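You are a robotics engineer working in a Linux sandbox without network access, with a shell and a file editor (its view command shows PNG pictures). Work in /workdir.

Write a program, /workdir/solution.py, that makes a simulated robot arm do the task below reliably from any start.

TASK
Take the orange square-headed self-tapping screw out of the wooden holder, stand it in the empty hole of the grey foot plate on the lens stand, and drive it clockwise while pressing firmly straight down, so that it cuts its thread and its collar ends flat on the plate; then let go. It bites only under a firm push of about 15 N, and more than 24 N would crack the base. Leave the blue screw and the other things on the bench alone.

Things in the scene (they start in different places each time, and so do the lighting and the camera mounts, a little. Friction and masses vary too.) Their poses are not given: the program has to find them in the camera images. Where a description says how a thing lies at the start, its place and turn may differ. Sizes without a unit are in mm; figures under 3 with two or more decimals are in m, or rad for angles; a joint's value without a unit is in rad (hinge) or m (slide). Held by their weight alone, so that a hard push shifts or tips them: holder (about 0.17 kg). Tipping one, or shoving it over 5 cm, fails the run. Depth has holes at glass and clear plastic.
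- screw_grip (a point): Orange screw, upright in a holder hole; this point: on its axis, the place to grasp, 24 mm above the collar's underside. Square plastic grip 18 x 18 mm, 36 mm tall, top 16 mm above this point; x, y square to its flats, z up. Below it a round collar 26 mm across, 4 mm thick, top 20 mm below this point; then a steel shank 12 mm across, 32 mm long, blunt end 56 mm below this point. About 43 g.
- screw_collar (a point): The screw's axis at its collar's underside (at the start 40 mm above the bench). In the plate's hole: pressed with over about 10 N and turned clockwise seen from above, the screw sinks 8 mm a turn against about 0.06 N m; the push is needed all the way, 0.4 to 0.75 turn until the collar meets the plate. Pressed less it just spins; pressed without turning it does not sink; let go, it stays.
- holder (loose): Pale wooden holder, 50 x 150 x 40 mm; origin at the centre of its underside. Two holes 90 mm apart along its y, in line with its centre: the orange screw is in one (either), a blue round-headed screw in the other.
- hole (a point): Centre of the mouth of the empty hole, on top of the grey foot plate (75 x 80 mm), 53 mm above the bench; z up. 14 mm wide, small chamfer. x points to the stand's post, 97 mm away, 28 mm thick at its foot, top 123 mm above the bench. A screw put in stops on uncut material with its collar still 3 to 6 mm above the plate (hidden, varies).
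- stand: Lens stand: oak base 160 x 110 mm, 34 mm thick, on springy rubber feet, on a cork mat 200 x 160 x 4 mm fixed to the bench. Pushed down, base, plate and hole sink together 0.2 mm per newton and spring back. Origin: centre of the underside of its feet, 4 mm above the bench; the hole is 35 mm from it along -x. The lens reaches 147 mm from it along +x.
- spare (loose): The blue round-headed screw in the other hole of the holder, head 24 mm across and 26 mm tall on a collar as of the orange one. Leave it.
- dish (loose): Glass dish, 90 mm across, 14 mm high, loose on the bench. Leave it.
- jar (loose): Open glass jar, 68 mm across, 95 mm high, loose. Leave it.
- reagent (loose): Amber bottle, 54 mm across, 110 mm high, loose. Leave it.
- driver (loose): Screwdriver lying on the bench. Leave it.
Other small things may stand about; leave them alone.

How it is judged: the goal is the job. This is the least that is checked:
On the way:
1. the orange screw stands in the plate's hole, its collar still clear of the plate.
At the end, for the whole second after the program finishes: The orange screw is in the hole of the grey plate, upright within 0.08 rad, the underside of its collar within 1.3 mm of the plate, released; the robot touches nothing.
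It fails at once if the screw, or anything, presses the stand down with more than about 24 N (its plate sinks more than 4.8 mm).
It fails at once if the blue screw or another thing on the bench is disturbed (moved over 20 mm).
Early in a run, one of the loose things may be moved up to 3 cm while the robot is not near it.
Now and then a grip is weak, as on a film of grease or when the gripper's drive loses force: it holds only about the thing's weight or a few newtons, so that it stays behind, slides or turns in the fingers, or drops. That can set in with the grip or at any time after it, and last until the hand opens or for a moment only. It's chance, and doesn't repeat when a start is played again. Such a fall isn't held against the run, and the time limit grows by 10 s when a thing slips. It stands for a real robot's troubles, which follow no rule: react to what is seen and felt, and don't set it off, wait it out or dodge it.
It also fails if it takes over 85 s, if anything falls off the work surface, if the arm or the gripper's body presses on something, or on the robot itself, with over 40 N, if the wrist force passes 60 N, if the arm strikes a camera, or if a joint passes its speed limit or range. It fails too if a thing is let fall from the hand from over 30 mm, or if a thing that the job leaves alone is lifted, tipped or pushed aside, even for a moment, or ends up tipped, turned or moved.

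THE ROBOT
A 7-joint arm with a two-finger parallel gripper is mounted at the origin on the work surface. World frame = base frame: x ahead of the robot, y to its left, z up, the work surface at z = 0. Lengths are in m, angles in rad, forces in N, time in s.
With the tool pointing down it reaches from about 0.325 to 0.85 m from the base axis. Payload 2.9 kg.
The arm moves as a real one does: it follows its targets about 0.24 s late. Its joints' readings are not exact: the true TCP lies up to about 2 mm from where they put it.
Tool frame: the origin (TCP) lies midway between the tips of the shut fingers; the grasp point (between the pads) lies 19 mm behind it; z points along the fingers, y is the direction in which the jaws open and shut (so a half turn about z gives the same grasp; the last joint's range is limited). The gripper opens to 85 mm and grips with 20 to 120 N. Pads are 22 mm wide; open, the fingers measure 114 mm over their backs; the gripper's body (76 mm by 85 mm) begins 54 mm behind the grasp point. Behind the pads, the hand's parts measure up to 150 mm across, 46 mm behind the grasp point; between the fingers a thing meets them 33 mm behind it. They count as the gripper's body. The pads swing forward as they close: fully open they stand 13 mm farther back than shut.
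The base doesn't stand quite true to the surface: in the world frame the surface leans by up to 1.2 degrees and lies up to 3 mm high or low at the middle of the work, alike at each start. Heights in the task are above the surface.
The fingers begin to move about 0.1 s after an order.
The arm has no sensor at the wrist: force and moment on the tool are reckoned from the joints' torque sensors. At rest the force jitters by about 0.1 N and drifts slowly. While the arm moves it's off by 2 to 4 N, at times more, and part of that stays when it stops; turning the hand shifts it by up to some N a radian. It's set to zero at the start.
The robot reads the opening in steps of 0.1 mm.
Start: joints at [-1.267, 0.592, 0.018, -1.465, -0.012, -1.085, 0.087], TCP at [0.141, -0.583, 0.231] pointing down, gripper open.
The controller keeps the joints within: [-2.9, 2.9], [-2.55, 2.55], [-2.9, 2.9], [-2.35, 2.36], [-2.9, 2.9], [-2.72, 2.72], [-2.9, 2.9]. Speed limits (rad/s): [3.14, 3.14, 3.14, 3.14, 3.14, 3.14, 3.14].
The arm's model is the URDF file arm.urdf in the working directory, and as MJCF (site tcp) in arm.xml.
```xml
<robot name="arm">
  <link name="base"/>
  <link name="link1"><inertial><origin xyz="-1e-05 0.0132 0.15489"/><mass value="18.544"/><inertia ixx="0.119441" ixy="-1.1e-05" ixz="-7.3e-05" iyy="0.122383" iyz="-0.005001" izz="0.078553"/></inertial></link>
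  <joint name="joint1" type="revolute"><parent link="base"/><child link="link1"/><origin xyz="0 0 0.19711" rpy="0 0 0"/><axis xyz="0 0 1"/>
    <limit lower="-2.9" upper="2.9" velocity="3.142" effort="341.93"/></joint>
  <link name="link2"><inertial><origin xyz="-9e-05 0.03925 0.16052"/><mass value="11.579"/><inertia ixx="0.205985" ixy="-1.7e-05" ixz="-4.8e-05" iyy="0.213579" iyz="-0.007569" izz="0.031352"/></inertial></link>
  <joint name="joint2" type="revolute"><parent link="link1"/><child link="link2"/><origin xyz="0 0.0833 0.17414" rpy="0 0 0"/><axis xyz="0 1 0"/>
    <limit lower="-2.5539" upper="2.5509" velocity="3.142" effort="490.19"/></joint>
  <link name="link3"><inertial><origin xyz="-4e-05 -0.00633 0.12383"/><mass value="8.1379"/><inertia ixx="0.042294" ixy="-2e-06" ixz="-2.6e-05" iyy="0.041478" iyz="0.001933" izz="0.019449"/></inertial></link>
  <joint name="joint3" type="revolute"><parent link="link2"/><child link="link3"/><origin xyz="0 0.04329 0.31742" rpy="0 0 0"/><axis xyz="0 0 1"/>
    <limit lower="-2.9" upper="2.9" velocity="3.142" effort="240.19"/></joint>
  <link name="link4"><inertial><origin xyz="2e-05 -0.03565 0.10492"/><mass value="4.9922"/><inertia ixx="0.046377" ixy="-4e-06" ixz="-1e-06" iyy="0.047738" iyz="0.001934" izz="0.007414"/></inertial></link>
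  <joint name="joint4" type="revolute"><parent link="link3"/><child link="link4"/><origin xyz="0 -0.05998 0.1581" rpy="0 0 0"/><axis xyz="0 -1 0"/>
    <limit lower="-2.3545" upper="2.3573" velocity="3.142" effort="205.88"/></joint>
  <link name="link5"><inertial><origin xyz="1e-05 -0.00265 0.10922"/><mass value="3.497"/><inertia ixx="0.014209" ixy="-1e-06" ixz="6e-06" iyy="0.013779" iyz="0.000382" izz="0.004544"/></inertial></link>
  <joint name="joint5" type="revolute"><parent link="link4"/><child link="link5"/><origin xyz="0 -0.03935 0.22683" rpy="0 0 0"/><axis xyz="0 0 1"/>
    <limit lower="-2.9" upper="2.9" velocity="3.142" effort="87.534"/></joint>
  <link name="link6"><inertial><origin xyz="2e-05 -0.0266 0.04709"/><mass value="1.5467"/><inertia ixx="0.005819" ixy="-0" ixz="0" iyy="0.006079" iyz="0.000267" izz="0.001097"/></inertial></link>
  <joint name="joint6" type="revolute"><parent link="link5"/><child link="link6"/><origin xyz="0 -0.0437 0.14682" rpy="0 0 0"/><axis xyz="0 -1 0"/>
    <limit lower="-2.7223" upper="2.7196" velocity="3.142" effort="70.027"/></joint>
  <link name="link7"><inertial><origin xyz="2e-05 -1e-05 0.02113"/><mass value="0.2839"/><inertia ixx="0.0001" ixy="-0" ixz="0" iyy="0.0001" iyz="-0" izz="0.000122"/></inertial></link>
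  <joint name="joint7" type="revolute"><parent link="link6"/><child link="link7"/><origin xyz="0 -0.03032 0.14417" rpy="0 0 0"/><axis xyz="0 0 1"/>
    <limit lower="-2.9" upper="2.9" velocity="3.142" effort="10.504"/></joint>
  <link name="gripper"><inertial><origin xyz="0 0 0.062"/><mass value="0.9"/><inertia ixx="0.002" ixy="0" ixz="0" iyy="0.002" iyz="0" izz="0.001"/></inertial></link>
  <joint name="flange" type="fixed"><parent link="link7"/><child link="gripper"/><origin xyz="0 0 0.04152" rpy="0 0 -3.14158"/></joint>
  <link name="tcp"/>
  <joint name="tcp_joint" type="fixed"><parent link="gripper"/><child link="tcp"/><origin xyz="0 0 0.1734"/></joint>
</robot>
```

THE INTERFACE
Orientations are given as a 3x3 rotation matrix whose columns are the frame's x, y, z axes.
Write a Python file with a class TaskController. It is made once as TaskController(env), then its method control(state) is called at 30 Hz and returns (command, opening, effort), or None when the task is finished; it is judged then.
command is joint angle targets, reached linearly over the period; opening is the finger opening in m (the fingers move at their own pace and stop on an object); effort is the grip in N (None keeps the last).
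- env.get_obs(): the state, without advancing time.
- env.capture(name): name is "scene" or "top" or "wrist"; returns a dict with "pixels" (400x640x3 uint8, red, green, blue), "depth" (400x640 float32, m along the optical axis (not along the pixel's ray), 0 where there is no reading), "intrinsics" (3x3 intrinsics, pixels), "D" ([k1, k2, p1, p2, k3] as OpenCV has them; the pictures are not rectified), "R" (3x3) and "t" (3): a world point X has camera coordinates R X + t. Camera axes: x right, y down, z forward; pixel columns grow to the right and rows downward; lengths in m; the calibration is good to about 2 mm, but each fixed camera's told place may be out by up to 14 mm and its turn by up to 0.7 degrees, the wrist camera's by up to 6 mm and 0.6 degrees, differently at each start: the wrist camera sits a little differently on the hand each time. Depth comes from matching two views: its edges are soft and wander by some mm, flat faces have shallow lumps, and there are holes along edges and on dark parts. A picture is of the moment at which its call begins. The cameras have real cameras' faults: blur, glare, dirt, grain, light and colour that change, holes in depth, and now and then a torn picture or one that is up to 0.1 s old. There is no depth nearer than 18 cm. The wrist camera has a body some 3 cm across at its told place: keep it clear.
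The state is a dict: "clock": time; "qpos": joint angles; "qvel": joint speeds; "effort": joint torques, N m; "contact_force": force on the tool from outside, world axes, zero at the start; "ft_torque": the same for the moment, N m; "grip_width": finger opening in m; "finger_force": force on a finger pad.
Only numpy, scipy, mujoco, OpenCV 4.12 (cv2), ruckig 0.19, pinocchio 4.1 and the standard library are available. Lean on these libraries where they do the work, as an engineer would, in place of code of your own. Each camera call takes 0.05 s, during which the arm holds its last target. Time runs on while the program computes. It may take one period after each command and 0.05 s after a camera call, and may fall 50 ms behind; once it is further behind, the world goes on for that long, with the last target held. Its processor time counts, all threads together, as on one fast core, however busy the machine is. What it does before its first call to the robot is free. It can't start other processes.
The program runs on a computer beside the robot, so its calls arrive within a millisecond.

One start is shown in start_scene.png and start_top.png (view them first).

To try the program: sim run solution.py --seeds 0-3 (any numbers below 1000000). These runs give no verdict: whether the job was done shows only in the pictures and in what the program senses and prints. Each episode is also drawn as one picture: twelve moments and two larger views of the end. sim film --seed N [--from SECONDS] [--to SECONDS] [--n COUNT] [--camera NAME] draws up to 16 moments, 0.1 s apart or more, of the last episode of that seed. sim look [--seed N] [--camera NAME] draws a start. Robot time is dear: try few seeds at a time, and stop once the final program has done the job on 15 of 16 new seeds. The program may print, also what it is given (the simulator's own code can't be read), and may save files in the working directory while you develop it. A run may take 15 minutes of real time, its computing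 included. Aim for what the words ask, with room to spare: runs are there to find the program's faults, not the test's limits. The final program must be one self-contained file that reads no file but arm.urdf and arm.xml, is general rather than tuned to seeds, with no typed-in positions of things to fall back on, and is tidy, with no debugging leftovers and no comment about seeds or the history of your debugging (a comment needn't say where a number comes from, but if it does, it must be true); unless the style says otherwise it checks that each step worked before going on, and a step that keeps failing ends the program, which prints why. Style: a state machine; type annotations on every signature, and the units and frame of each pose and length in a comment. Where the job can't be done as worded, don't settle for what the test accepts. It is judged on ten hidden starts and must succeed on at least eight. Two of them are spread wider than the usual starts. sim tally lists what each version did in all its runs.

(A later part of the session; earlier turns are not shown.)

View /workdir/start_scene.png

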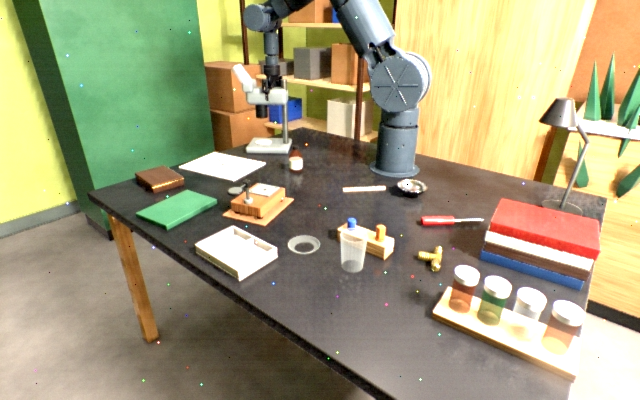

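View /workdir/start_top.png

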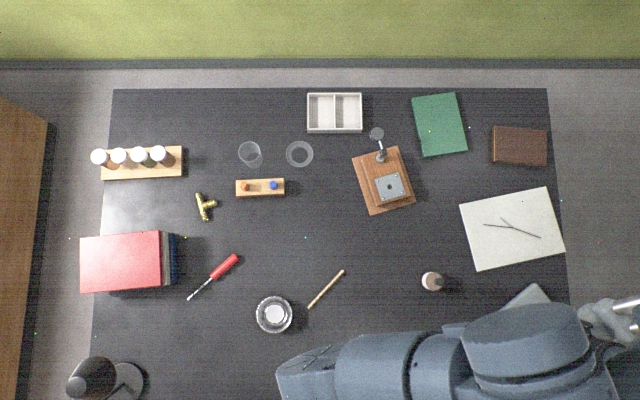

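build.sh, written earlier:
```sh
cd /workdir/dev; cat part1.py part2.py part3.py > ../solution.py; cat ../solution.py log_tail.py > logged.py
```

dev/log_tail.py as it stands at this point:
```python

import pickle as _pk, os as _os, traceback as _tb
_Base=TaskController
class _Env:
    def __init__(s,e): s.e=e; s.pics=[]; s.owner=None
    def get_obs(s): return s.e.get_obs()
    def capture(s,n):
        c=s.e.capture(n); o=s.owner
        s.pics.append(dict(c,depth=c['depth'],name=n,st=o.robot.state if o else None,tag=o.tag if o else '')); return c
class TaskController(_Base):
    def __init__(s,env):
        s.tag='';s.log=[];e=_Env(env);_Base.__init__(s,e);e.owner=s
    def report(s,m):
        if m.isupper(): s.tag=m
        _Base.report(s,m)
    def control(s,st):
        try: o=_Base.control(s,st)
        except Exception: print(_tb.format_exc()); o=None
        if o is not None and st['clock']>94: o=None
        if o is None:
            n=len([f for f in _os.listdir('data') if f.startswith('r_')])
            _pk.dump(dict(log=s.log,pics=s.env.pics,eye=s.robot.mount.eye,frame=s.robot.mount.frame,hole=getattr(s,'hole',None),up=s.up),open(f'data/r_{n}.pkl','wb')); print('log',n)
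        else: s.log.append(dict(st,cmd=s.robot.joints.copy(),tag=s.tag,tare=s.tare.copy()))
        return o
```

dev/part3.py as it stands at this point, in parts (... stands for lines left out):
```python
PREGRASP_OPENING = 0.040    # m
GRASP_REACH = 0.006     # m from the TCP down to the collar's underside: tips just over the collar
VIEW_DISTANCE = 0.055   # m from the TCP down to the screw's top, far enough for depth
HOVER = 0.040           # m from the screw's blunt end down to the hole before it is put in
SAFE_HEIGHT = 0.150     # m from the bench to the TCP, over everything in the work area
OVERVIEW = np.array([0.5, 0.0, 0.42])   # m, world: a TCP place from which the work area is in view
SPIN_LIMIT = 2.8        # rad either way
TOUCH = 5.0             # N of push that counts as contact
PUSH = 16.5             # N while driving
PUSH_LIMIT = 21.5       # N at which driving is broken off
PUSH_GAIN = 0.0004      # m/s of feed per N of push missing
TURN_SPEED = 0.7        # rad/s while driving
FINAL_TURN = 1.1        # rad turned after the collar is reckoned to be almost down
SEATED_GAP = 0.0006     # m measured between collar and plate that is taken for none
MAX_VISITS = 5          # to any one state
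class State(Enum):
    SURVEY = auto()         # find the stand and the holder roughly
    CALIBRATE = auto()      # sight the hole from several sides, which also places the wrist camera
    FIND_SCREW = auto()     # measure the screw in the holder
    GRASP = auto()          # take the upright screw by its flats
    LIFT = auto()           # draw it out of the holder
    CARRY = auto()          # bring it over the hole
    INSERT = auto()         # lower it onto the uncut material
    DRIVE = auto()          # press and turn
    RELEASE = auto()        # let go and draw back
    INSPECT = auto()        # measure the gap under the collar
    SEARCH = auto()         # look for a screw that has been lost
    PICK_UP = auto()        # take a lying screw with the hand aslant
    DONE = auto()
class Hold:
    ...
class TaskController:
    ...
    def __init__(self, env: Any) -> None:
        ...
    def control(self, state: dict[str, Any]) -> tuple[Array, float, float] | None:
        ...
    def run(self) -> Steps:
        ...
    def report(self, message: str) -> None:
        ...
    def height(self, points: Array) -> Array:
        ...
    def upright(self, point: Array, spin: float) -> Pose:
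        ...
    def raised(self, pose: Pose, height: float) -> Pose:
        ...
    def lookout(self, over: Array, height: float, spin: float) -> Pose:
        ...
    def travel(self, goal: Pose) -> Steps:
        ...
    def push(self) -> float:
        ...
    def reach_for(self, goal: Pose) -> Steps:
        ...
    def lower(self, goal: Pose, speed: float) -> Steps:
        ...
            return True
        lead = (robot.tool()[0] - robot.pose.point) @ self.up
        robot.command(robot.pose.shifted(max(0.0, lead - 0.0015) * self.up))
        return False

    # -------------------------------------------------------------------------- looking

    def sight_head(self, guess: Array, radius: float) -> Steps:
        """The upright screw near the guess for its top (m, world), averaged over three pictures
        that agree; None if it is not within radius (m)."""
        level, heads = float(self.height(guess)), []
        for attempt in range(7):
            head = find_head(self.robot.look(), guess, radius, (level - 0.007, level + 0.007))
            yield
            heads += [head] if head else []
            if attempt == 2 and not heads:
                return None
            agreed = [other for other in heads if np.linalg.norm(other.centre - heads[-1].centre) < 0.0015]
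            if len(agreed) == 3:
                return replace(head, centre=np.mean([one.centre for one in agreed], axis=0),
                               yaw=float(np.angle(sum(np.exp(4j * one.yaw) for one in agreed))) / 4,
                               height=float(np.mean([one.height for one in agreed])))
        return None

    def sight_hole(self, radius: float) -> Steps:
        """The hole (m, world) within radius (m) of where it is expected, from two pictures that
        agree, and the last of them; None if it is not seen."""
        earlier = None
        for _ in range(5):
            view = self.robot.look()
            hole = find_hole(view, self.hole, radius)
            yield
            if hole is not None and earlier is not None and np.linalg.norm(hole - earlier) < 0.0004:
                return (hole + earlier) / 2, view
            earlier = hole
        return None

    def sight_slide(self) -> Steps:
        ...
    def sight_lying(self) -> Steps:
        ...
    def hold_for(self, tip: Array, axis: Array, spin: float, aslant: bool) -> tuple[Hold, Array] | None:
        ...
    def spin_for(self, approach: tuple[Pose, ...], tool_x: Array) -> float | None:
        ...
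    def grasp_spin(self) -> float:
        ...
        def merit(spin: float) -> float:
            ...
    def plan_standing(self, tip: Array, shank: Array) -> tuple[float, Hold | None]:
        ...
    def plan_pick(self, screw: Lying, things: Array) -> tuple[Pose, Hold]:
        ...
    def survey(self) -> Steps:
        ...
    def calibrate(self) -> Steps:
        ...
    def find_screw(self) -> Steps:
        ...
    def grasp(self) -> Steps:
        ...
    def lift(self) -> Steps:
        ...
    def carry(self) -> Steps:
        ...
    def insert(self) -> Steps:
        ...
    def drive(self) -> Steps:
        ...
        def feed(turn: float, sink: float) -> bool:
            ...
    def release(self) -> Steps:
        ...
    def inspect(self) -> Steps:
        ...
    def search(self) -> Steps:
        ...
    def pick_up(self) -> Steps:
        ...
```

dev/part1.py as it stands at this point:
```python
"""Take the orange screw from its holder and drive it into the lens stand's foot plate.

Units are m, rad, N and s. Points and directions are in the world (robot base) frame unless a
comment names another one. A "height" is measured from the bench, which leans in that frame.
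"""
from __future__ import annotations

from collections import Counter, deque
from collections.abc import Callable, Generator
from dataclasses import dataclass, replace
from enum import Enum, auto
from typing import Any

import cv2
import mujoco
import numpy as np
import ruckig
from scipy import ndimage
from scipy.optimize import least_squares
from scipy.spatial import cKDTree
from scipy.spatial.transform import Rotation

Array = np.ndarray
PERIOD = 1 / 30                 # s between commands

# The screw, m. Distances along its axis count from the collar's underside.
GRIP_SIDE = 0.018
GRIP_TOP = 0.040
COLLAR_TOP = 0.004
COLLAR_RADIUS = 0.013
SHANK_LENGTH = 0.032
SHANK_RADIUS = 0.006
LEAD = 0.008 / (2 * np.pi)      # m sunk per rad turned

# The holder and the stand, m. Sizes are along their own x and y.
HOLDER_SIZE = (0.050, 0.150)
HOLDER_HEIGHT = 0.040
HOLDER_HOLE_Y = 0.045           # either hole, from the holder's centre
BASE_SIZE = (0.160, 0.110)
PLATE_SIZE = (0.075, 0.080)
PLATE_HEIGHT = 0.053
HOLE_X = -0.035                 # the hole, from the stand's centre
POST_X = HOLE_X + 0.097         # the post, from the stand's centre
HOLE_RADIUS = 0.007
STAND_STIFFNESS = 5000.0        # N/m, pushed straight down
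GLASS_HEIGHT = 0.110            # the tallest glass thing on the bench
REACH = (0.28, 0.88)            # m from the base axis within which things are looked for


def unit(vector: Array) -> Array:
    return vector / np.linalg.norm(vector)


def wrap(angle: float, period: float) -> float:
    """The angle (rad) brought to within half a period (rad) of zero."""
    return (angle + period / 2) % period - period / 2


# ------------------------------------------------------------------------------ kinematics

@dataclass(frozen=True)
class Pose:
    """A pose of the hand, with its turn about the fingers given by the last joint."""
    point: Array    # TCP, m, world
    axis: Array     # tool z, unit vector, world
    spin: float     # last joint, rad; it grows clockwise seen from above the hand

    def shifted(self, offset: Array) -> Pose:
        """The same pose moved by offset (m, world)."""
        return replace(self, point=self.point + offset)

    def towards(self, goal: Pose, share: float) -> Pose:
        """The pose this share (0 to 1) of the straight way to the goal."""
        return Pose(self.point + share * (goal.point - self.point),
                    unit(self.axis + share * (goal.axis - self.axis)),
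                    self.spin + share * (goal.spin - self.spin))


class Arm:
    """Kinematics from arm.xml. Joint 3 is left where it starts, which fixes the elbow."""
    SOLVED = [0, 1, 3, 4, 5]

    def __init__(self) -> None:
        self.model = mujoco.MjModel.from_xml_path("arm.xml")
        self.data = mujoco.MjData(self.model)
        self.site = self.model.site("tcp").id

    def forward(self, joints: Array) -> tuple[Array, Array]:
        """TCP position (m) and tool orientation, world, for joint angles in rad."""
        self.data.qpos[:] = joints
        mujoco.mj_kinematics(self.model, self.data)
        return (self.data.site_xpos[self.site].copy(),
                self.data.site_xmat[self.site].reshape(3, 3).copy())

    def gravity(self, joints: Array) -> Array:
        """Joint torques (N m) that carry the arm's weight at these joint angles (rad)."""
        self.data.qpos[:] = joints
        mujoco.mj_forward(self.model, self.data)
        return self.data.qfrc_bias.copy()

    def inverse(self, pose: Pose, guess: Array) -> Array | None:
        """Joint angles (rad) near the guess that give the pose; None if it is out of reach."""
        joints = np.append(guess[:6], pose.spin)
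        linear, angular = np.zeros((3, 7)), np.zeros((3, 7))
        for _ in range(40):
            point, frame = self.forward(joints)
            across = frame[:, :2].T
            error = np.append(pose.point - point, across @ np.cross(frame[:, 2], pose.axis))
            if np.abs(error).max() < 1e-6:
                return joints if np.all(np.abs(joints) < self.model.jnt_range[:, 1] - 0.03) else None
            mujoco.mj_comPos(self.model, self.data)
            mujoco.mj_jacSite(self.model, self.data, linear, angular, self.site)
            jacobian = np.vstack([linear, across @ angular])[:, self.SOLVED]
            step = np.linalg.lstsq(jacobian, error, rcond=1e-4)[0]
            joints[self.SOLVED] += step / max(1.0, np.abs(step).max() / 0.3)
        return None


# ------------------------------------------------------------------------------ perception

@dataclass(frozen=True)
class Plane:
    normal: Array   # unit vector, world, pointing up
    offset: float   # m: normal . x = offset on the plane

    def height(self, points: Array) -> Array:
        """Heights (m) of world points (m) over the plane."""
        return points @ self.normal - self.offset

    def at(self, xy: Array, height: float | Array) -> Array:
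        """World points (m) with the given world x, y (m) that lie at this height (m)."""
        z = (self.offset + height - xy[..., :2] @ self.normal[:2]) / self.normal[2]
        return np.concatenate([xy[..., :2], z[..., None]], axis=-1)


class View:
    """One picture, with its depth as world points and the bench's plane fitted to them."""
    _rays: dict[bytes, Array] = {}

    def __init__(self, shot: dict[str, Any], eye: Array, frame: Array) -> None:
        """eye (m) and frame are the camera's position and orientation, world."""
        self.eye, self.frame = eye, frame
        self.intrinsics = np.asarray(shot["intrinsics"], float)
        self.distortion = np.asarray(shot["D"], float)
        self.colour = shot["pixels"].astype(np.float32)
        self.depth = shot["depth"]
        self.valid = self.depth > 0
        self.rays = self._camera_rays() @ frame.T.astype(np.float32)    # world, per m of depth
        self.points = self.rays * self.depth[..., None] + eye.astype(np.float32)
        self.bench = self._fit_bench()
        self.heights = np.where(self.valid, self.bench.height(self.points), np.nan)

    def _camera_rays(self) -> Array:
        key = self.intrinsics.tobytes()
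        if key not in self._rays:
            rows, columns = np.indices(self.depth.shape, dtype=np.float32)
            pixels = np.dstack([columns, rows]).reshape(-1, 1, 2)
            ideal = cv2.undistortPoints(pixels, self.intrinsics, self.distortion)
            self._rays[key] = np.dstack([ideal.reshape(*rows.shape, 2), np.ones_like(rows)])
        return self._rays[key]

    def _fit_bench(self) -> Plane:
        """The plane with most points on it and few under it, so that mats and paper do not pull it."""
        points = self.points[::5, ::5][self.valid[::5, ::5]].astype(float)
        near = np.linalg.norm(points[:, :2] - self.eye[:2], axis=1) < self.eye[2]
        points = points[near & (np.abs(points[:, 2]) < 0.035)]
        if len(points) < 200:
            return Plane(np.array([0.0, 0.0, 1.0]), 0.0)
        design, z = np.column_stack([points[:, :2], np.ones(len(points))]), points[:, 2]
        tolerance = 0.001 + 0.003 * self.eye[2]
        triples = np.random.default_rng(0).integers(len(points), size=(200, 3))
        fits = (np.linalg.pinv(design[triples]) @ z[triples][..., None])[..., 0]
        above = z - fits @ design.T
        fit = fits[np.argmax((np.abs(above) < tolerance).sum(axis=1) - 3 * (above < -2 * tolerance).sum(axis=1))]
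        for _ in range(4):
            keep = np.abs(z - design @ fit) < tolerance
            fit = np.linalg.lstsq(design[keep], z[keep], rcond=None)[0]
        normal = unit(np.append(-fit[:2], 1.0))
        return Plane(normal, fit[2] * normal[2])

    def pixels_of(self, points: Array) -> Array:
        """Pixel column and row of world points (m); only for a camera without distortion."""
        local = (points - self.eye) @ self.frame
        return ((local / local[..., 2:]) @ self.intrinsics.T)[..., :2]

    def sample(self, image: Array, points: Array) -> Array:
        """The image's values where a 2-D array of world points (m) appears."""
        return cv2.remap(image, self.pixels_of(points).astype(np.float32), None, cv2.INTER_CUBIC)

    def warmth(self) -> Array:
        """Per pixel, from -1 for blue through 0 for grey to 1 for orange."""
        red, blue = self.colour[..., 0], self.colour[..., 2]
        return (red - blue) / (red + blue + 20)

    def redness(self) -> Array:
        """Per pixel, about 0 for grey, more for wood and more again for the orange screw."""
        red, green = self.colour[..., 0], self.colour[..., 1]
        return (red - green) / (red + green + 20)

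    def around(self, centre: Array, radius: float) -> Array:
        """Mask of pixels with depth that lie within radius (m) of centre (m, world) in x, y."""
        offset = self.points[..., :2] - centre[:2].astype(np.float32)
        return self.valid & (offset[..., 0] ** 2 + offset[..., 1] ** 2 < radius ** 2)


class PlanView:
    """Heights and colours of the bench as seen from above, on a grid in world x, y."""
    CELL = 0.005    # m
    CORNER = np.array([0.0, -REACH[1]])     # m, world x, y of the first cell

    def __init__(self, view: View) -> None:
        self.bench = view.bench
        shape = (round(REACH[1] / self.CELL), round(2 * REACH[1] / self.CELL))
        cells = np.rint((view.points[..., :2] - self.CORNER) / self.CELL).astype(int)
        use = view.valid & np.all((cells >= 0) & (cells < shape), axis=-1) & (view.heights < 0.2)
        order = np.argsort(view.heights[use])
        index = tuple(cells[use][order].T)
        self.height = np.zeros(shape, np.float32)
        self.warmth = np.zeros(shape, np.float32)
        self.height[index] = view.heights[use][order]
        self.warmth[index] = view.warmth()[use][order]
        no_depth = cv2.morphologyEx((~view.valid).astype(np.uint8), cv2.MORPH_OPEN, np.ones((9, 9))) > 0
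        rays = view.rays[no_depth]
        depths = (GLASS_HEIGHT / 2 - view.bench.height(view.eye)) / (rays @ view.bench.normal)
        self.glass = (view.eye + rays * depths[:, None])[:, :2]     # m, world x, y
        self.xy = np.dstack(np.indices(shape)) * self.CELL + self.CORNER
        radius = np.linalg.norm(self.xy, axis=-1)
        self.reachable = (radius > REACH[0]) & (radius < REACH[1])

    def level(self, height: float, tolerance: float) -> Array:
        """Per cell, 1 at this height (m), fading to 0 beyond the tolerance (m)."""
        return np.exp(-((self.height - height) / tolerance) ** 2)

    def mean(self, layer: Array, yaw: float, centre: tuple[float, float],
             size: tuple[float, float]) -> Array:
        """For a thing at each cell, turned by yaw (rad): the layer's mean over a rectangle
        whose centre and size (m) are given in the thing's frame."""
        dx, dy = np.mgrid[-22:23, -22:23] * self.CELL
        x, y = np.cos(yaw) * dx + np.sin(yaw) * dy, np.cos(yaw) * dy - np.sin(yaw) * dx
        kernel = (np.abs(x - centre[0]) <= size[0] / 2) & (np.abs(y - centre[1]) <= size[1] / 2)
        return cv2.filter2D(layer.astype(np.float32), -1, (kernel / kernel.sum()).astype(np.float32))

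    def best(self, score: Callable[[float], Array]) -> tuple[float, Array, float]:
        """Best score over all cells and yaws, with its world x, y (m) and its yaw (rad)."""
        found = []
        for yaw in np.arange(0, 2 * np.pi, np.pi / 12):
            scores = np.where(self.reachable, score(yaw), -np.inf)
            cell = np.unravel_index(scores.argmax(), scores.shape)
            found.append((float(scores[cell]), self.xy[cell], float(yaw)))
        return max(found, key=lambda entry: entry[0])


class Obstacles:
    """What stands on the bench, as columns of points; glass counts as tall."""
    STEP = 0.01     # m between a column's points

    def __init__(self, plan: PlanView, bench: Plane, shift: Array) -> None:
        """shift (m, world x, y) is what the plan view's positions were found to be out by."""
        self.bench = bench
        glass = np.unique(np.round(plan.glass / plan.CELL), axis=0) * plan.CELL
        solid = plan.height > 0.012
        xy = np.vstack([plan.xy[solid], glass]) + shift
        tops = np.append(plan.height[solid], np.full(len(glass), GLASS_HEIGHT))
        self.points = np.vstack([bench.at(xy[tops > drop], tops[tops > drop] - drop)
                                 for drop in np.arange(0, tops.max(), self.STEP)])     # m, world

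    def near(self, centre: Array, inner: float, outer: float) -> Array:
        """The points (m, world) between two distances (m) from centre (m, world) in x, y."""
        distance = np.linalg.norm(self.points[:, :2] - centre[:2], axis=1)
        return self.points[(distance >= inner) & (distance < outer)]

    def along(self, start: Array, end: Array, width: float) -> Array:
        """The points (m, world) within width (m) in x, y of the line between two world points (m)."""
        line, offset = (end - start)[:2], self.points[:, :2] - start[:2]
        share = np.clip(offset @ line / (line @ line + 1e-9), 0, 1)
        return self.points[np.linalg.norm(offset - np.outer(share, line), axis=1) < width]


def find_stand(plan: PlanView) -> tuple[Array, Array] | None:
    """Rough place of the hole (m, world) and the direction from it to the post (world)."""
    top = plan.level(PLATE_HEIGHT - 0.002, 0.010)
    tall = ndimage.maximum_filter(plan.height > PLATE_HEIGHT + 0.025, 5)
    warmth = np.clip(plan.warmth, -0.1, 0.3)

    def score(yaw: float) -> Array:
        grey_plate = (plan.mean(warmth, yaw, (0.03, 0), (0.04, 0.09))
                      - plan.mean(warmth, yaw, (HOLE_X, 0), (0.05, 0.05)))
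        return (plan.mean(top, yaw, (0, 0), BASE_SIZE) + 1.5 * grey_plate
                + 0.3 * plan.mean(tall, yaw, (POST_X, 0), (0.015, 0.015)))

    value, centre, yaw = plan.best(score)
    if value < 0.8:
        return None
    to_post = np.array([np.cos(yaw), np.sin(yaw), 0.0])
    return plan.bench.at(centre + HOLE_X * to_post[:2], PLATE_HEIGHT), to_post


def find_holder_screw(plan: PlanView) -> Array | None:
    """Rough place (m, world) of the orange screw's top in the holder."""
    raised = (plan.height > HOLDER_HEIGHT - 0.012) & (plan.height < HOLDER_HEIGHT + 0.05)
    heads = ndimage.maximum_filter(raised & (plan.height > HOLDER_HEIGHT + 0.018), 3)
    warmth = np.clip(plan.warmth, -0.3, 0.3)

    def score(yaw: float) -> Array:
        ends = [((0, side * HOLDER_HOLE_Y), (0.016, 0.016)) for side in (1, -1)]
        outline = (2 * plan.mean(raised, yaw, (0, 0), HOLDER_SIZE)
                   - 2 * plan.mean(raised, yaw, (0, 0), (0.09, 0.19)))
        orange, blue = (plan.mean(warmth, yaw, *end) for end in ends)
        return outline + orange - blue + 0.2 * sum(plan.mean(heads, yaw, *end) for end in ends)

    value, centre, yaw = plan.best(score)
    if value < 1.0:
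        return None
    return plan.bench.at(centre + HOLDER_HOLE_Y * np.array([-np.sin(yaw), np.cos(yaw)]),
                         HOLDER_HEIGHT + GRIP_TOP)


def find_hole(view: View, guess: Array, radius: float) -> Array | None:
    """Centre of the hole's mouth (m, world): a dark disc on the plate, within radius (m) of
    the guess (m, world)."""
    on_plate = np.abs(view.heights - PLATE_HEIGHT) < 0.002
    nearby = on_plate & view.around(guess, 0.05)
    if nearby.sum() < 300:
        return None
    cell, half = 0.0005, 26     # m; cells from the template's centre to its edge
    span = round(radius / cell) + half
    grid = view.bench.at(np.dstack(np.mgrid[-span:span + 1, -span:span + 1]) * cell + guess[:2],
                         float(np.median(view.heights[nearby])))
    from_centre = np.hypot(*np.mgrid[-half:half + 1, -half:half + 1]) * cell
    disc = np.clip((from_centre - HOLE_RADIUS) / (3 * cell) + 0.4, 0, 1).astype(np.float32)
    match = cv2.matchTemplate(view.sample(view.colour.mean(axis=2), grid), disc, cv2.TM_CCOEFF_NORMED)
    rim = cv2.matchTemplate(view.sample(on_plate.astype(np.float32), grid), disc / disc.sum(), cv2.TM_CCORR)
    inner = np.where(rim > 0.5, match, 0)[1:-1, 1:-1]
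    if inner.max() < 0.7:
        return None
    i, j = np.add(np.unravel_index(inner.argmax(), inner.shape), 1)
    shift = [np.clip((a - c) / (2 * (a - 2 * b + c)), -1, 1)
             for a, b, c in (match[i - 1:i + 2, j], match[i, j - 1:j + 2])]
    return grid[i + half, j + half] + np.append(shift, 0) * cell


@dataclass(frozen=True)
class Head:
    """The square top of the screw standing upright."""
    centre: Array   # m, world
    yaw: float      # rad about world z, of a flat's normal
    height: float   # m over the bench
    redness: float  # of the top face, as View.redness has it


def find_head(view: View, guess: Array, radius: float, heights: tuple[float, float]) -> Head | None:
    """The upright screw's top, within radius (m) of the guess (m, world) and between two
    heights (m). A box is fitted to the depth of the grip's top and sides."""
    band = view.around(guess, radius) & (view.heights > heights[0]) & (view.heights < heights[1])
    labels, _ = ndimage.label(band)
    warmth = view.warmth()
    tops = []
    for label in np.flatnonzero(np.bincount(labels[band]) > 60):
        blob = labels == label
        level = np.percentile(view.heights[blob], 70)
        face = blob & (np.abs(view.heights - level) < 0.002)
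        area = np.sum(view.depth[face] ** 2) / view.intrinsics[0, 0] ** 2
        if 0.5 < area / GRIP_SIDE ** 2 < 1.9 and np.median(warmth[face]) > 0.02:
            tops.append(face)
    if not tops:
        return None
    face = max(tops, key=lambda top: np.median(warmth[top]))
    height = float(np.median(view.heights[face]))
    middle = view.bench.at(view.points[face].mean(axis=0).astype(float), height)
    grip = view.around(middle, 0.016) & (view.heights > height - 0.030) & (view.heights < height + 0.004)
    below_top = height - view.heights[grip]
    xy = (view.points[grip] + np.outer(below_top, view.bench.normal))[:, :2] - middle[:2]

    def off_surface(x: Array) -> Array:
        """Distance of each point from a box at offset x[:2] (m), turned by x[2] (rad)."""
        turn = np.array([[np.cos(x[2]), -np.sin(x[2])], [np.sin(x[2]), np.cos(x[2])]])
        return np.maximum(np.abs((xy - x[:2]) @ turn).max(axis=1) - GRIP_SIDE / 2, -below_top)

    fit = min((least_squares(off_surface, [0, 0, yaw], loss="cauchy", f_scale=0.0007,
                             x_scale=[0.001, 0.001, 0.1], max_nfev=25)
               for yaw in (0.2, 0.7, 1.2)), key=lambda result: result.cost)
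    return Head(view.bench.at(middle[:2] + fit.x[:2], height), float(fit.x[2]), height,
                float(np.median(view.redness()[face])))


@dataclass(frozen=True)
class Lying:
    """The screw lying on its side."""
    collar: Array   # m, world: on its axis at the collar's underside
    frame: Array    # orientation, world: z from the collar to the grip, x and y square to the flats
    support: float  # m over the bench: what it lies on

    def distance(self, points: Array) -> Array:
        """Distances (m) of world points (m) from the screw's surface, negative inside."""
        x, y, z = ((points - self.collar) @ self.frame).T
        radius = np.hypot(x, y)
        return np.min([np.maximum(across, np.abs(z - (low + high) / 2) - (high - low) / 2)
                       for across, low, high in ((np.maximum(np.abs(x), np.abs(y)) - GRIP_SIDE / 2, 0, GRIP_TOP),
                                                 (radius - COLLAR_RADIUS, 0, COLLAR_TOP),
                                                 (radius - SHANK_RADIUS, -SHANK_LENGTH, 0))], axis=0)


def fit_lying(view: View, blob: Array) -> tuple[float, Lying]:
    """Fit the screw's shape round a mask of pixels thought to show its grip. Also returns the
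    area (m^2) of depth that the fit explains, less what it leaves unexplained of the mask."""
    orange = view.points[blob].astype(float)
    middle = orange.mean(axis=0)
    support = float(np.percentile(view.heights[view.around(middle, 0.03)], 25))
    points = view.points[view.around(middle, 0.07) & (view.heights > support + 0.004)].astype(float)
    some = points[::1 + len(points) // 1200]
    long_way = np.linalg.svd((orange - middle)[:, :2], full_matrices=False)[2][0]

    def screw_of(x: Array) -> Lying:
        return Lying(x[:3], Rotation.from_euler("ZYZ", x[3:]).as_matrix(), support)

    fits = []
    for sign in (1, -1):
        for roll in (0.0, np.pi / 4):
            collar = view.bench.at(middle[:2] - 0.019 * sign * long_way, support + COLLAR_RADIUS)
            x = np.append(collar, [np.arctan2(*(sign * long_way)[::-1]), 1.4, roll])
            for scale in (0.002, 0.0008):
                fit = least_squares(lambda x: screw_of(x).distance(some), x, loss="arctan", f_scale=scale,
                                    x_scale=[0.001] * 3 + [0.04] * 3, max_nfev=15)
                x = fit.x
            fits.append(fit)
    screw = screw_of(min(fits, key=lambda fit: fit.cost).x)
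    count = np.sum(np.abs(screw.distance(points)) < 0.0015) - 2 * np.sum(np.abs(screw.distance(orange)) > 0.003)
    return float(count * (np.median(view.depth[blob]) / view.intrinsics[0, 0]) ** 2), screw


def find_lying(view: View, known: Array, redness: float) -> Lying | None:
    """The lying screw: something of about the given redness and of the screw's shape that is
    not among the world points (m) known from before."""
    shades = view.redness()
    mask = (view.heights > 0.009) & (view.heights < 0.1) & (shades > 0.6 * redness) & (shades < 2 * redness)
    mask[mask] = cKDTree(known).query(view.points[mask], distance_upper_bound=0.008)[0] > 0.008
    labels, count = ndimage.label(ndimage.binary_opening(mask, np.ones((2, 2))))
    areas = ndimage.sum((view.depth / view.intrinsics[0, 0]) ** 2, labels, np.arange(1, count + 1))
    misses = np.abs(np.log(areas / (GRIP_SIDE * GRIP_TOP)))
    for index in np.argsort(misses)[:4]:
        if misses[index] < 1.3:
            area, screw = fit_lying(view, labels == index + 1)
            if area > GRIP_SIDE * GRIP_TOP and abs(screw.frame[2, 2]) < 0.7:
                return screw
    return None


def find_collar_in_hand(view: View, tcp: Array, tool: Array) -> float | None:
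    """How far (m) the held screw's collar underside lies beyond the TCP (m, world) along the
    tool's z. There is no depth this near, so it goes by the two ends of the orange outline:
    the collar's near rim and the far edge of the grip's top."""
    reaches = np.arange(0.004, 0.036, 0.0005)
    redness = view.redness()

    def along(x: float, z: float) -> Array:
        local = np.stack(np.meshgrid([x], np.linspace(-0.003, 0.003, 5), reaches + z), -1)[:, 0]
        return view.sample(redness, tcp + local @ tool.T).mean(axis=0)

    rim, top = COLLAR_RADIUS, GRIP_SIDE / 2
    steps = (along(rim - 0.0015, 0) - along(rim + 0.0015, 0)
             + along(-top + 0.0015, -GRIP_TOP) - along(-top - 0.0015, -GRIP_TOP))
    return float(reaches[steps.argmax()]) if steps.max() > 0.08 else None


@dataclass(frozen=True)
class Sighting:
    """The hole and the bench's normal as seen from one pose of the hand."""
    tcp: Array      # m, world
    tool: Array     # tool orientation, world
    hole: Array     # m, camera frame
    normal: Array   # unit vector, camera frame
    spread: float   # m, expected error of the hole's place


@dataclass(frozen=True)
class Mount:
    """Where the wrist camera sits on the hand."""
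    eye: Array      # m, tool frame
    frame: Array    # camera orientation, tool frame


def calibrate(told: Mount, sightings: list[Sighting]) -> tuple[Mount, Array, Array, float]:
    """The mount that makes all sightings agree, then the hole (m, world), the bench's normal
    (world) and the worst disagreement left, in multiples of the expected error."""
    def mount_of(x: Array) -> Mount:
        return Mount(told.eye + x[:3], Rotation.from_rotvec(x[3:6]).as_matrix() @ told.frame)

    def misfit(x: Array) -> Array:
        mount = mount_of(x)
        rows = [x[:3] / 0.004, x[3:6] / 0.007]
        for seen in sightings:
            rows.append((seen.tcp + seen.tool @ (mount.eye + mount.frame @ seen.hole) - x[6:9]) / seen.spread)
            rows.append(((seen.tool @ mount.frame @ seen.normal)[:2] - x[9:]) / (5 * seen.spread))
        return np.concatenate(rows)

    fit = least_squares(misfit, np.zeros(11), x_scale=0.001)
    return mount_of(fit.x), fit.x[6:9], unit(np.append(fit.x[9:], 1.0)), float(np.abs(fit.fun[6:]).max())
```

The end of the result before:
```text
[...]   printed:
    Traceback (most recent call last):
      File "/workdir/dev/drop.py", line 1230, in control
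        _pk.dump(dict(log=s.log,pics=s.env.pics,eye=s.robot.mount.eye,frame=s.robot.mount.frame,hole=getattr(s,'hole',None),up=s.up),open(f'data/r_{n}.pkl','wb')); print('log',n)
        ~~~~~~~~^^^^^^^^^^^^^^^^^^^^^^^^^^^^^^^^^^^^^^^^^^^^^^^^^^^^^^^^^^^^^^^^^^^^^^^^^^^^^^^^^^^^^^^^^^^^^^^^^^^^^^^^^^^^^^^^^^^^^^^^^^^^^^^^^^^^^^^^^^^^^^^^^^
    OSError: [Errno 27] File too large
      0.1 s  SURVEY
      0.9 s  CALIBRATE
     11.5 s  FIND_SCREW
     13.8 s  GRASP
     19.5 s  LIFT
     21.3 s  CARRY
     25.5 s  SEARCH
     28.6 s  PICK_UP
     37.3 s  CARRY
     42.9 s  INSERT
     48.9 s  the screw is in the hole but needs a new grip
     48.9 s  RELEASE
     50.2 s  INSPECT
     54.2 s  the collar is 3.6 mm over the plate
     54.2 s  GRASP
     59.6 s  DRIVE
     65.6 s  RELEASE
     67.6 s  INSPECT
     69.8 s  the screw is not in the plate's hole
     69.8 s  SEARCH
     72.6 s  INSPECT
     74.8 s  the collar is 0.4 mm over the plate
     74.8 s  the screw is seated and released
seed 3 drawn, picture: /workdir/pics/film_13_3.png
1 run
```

```bash
cd /workdir; rm data/r_6.pkl; sim film --seed 3 --from 24 --to 70 --n 16 --camera wrist; ls -la data | tail -8; python3 - <<'E'
s=open('/workdir/dev/log_tail.py').read()
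s=s.replace("s.pics.append(dict(c,depth=c['depth'],","s.pics.append(dict(c,depth=cv2.imencode('.png',np.clip(c['depth']*1e4,0,65535).astype('u2'),[16,1])[1] if 0 else np.clip(c['depth']*2e4,0,65535).astype('u2'),")
s=s.replace("_pk.dump(dict(log=s.log,pics=s.env.pics,","[_pk.dump(s.env.pics[i:i+20],open(f'data/pics_{n}_{i//20:02d}.pkl','wb')) for i in range(0,len(s.env.pics),20)]\n            _pk.dump(dict(log=s.log,")
open('/workdir/dev/log_tail.py','w').write(s)
open('/workdir/dev/ld.py','w').write('''import pickle,glob
def load(n):
    d=pickle.load(open(f'/workdir/data/r_{n}.pkl','rb'))
    if 'pics' not in d:
        d['pics']=[dict(c,depth=c['depth'].astype('f4')/2e4) for f in sorted(glob.glob(f'/workdir/data/pics_{n}_*.pkl')) for c in pickle.load(open(f,'rb'))]
    return d
''')
E
df -h /workdir | tail -1
```

```text
picture: /workdir/pics/part_0_3.png
-rw-r--r-- 1 agent agent 34413226 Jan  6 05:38 p1_1.pkl
-rw-r--r-- 1 agent agent 38403083 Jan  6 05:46 p2_0.pkl
-rw-r--r-- 1 agent agent 63549309 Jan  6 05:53 r_0.pkl
-rw-r--r-- 1 agent agent 48608276 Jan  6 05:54 r_1.pkl
-rw-r--r-- 1 agent agent 52629234 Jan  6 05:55 r_2.pkl
-rw-r--r-- 1 agent agent 52647855 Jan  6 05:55 r_3.pkl
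-rw-r--r-- 1 agent agent 52667595 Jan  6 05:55 r_4.pkl
-rw-r--r-- 1 agent agent 32601045 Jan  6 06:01 r_5.pkl
/dev/vda        252G  2.7G   79G   4% /
```

View /workdir/pics/part_0_3.png

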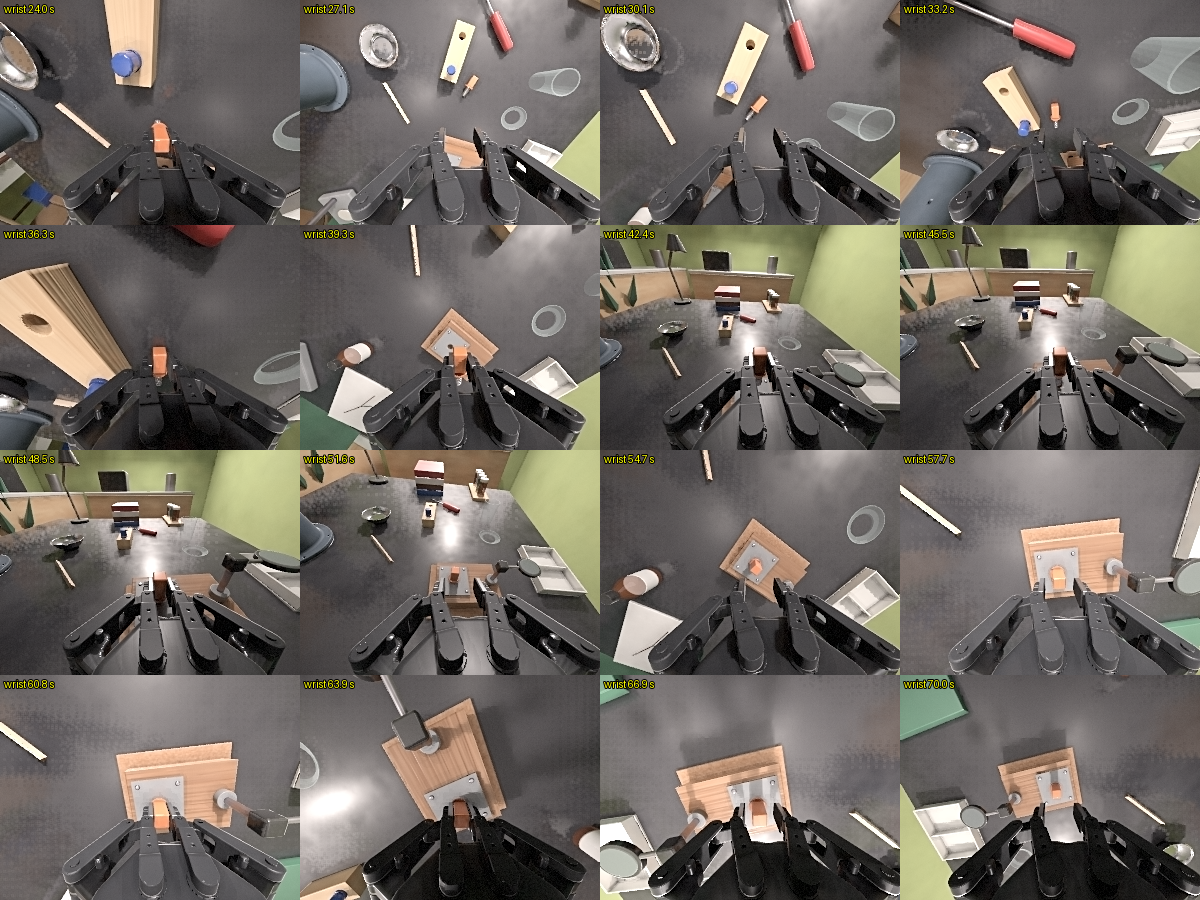

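```bash
cd /workdir/dev; python3 - <<'E'
s=open('part3.py').read()
a=s.index("    def sight_head"); b=s.index("    def sight_hole")
s=s[:a]+'''    def sight_head(self, guess: Array, radius: float) -> Steps:
        """The upright screw near the guess for its top (m, world), as the median of three
        pictures; None if it is not within radius (m)."""
        level, heads = float(self.height(guess)), []
        for _ in range(6):
            head = find_head(self.robot.look(), guess, radius, (level - 0.007, level + 0.007))
            yield
            heads += [head] if head else []
            if len(heads) == 3:
                return replace(head, centre=np.median([one.centre for one in heads], axis=0),
                               yaw=head.yaw + np.median([wrap(one.yaw - head.yaw, np.pi / 2) for one in heads]),
                               height=float(np.median([one.height for one in heads])))
        return None

'''+s[b:]
open('part3.py','w').write(s)
s=open('part1.py').read()
s=s.replace("self.model.jnt_range[:, 1] - 0.03","self.model.jnt_range[:, 1] - 0.02")
open('part1.py','w').write(s)
E
cat > drop_tail.py <<'E'

_L=TaskController
class TaskController(_L):
    dropped=False
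    def control(s,st):
        if not s.dropped and s.tag=='CARRY':
            share=np.random.default_rng(int(s.hole[0]*1e5)).uniform(.25,.8)
            if np.linalg.norm((s.robot.tool()[0]-s.hole)[:2])<share*np.linalg.norm((s.holder_top-s.hole)[:2]):
                s.dropped=True;s.robot.opening=.03;print('staged drop',share)
        return _L.control(s,st)
E
sh build.sh; cd ..; sim run dev/drop.py --seeds 11;sim run dev/drop.py --seeds 3-4
```

```text
seed 11: stopped at 85.00 s: out of time (85.0 s, 0.69 s of it while the program computed)
  peaks (forces smoothed over 0.04 s; joint_speed as a share of its limit): {'wrist_N': 20.84, 'joint_speed': 0.8}
  printed:
      0.1 s  SURVEY
      0.9 s  CALIBRATE
     10.4 s  FIND_SCREW
     12.9 s  GRASP
     18.0 s  LIFT
     19.8 s  CARRY
    staged drop 0.45240138184069645
     21.8 s  the screw has left the fingers
     21.8 s  SEARCH
     24.4 s  PICK_UP
     32.3 s  the grip is not firm
     33.8 s  PICK_UP
     42.9 s  CARRY
     48.4 s  INSERT
     54.4 s  the screw is in the hole but needs a new grip
     54.4 s  RELEASE
     55.7 s  INSPECT
     59.5 s  the collar is 3.7 mm over the plate
     59.5 s  GRASP
     65.4 s  DRIVE
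     73.6 s  RELEASE
     75.6 s  INSPECT
     77.4 s  the collar is 2.0 mm over the plate
     77.4 s  GRASP
     84.6 s  DRIVE
seed 11 drawn, picture: /workdir/pics/film_14_11.png
1 run
seed 3: ran (95.37 s, 1.25 s of it while the program computed)
  peaks (forces smoothed over 0.04 s; joint_speed as a share of its limit): {'wrist_N': 21.68, 'joint_speed': 0.79}
  printed:
      0.1 s  SURVEY
      0.9 s  CALIBRATE
     11.4 s  FIND_SCREW
     13.7 s  GRASP
     18.7 s  LIFT
     20.4 s  CARRY
    staged drop 0.5273515651721202
     22.2 s  the screw has left the fingers
     22.2 s  SEARCH
     24.4 s  PICK_UP
     32.8 s  the grip is not firm
     34.4 s  PICK_UP
     42.4 s  CARRY
     48.6 s  INSERT
     54.6 s  the screw is in the hole but needs a new grip
     54.6 s  RELEASE
     55.9 s  INSPECT
     60.1 s  the collar is 3.4 mm over the plate
     60.1 s  GRASP
     65.5 s  DRIVE
     70.3 s  driving stops at a push of 11 N and a grip of 7 N
     70.3 s  RELEASE
     72.3 s  INSPECT
     74.2 s  the collar is 1.0 mm over the plate
     74.2 s  GRASP
     80.6 s  the grip is not firm
     80.6 s  RELEASE
     81.8 s  INSPECT
     83.6 s  the collar is 1.0 mm over the plate
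     83.6 s  GRASP
     89.1 s  DRIVE
     92.8 s  RELEASE
    log 7
seed 4: ran (29.33 s, 0.83 s of it while the program computed)
  peaks (forces smoothed over 0.04 s; joint_speed as a share of its limit): {'wrist_N': 3.33, 'joint_speed': 0.78}
  printed:
      0.1 s  SURVEY
      0.9 s  CALIBRATE
     11.9 s  FIND_SCREW
     14.3 s  GRASP
     19.5 s  LIFT
     21.2 s  CARRY
    staged drop 0.44867907348845854
     22.9 s  the screw has left the fingers
     22.9 s  SEARCH
     25.1 s  PICK_UP
     27.8 s  giving up in PICK_UP: the fallen screw lies where the hand cannot take it
    log 6
seed 3 drawn, picture: /workdir/pics/film_16_3.png
seed 4 drawn, picture: /workdir/pics/film_16_4.png
2 run
```

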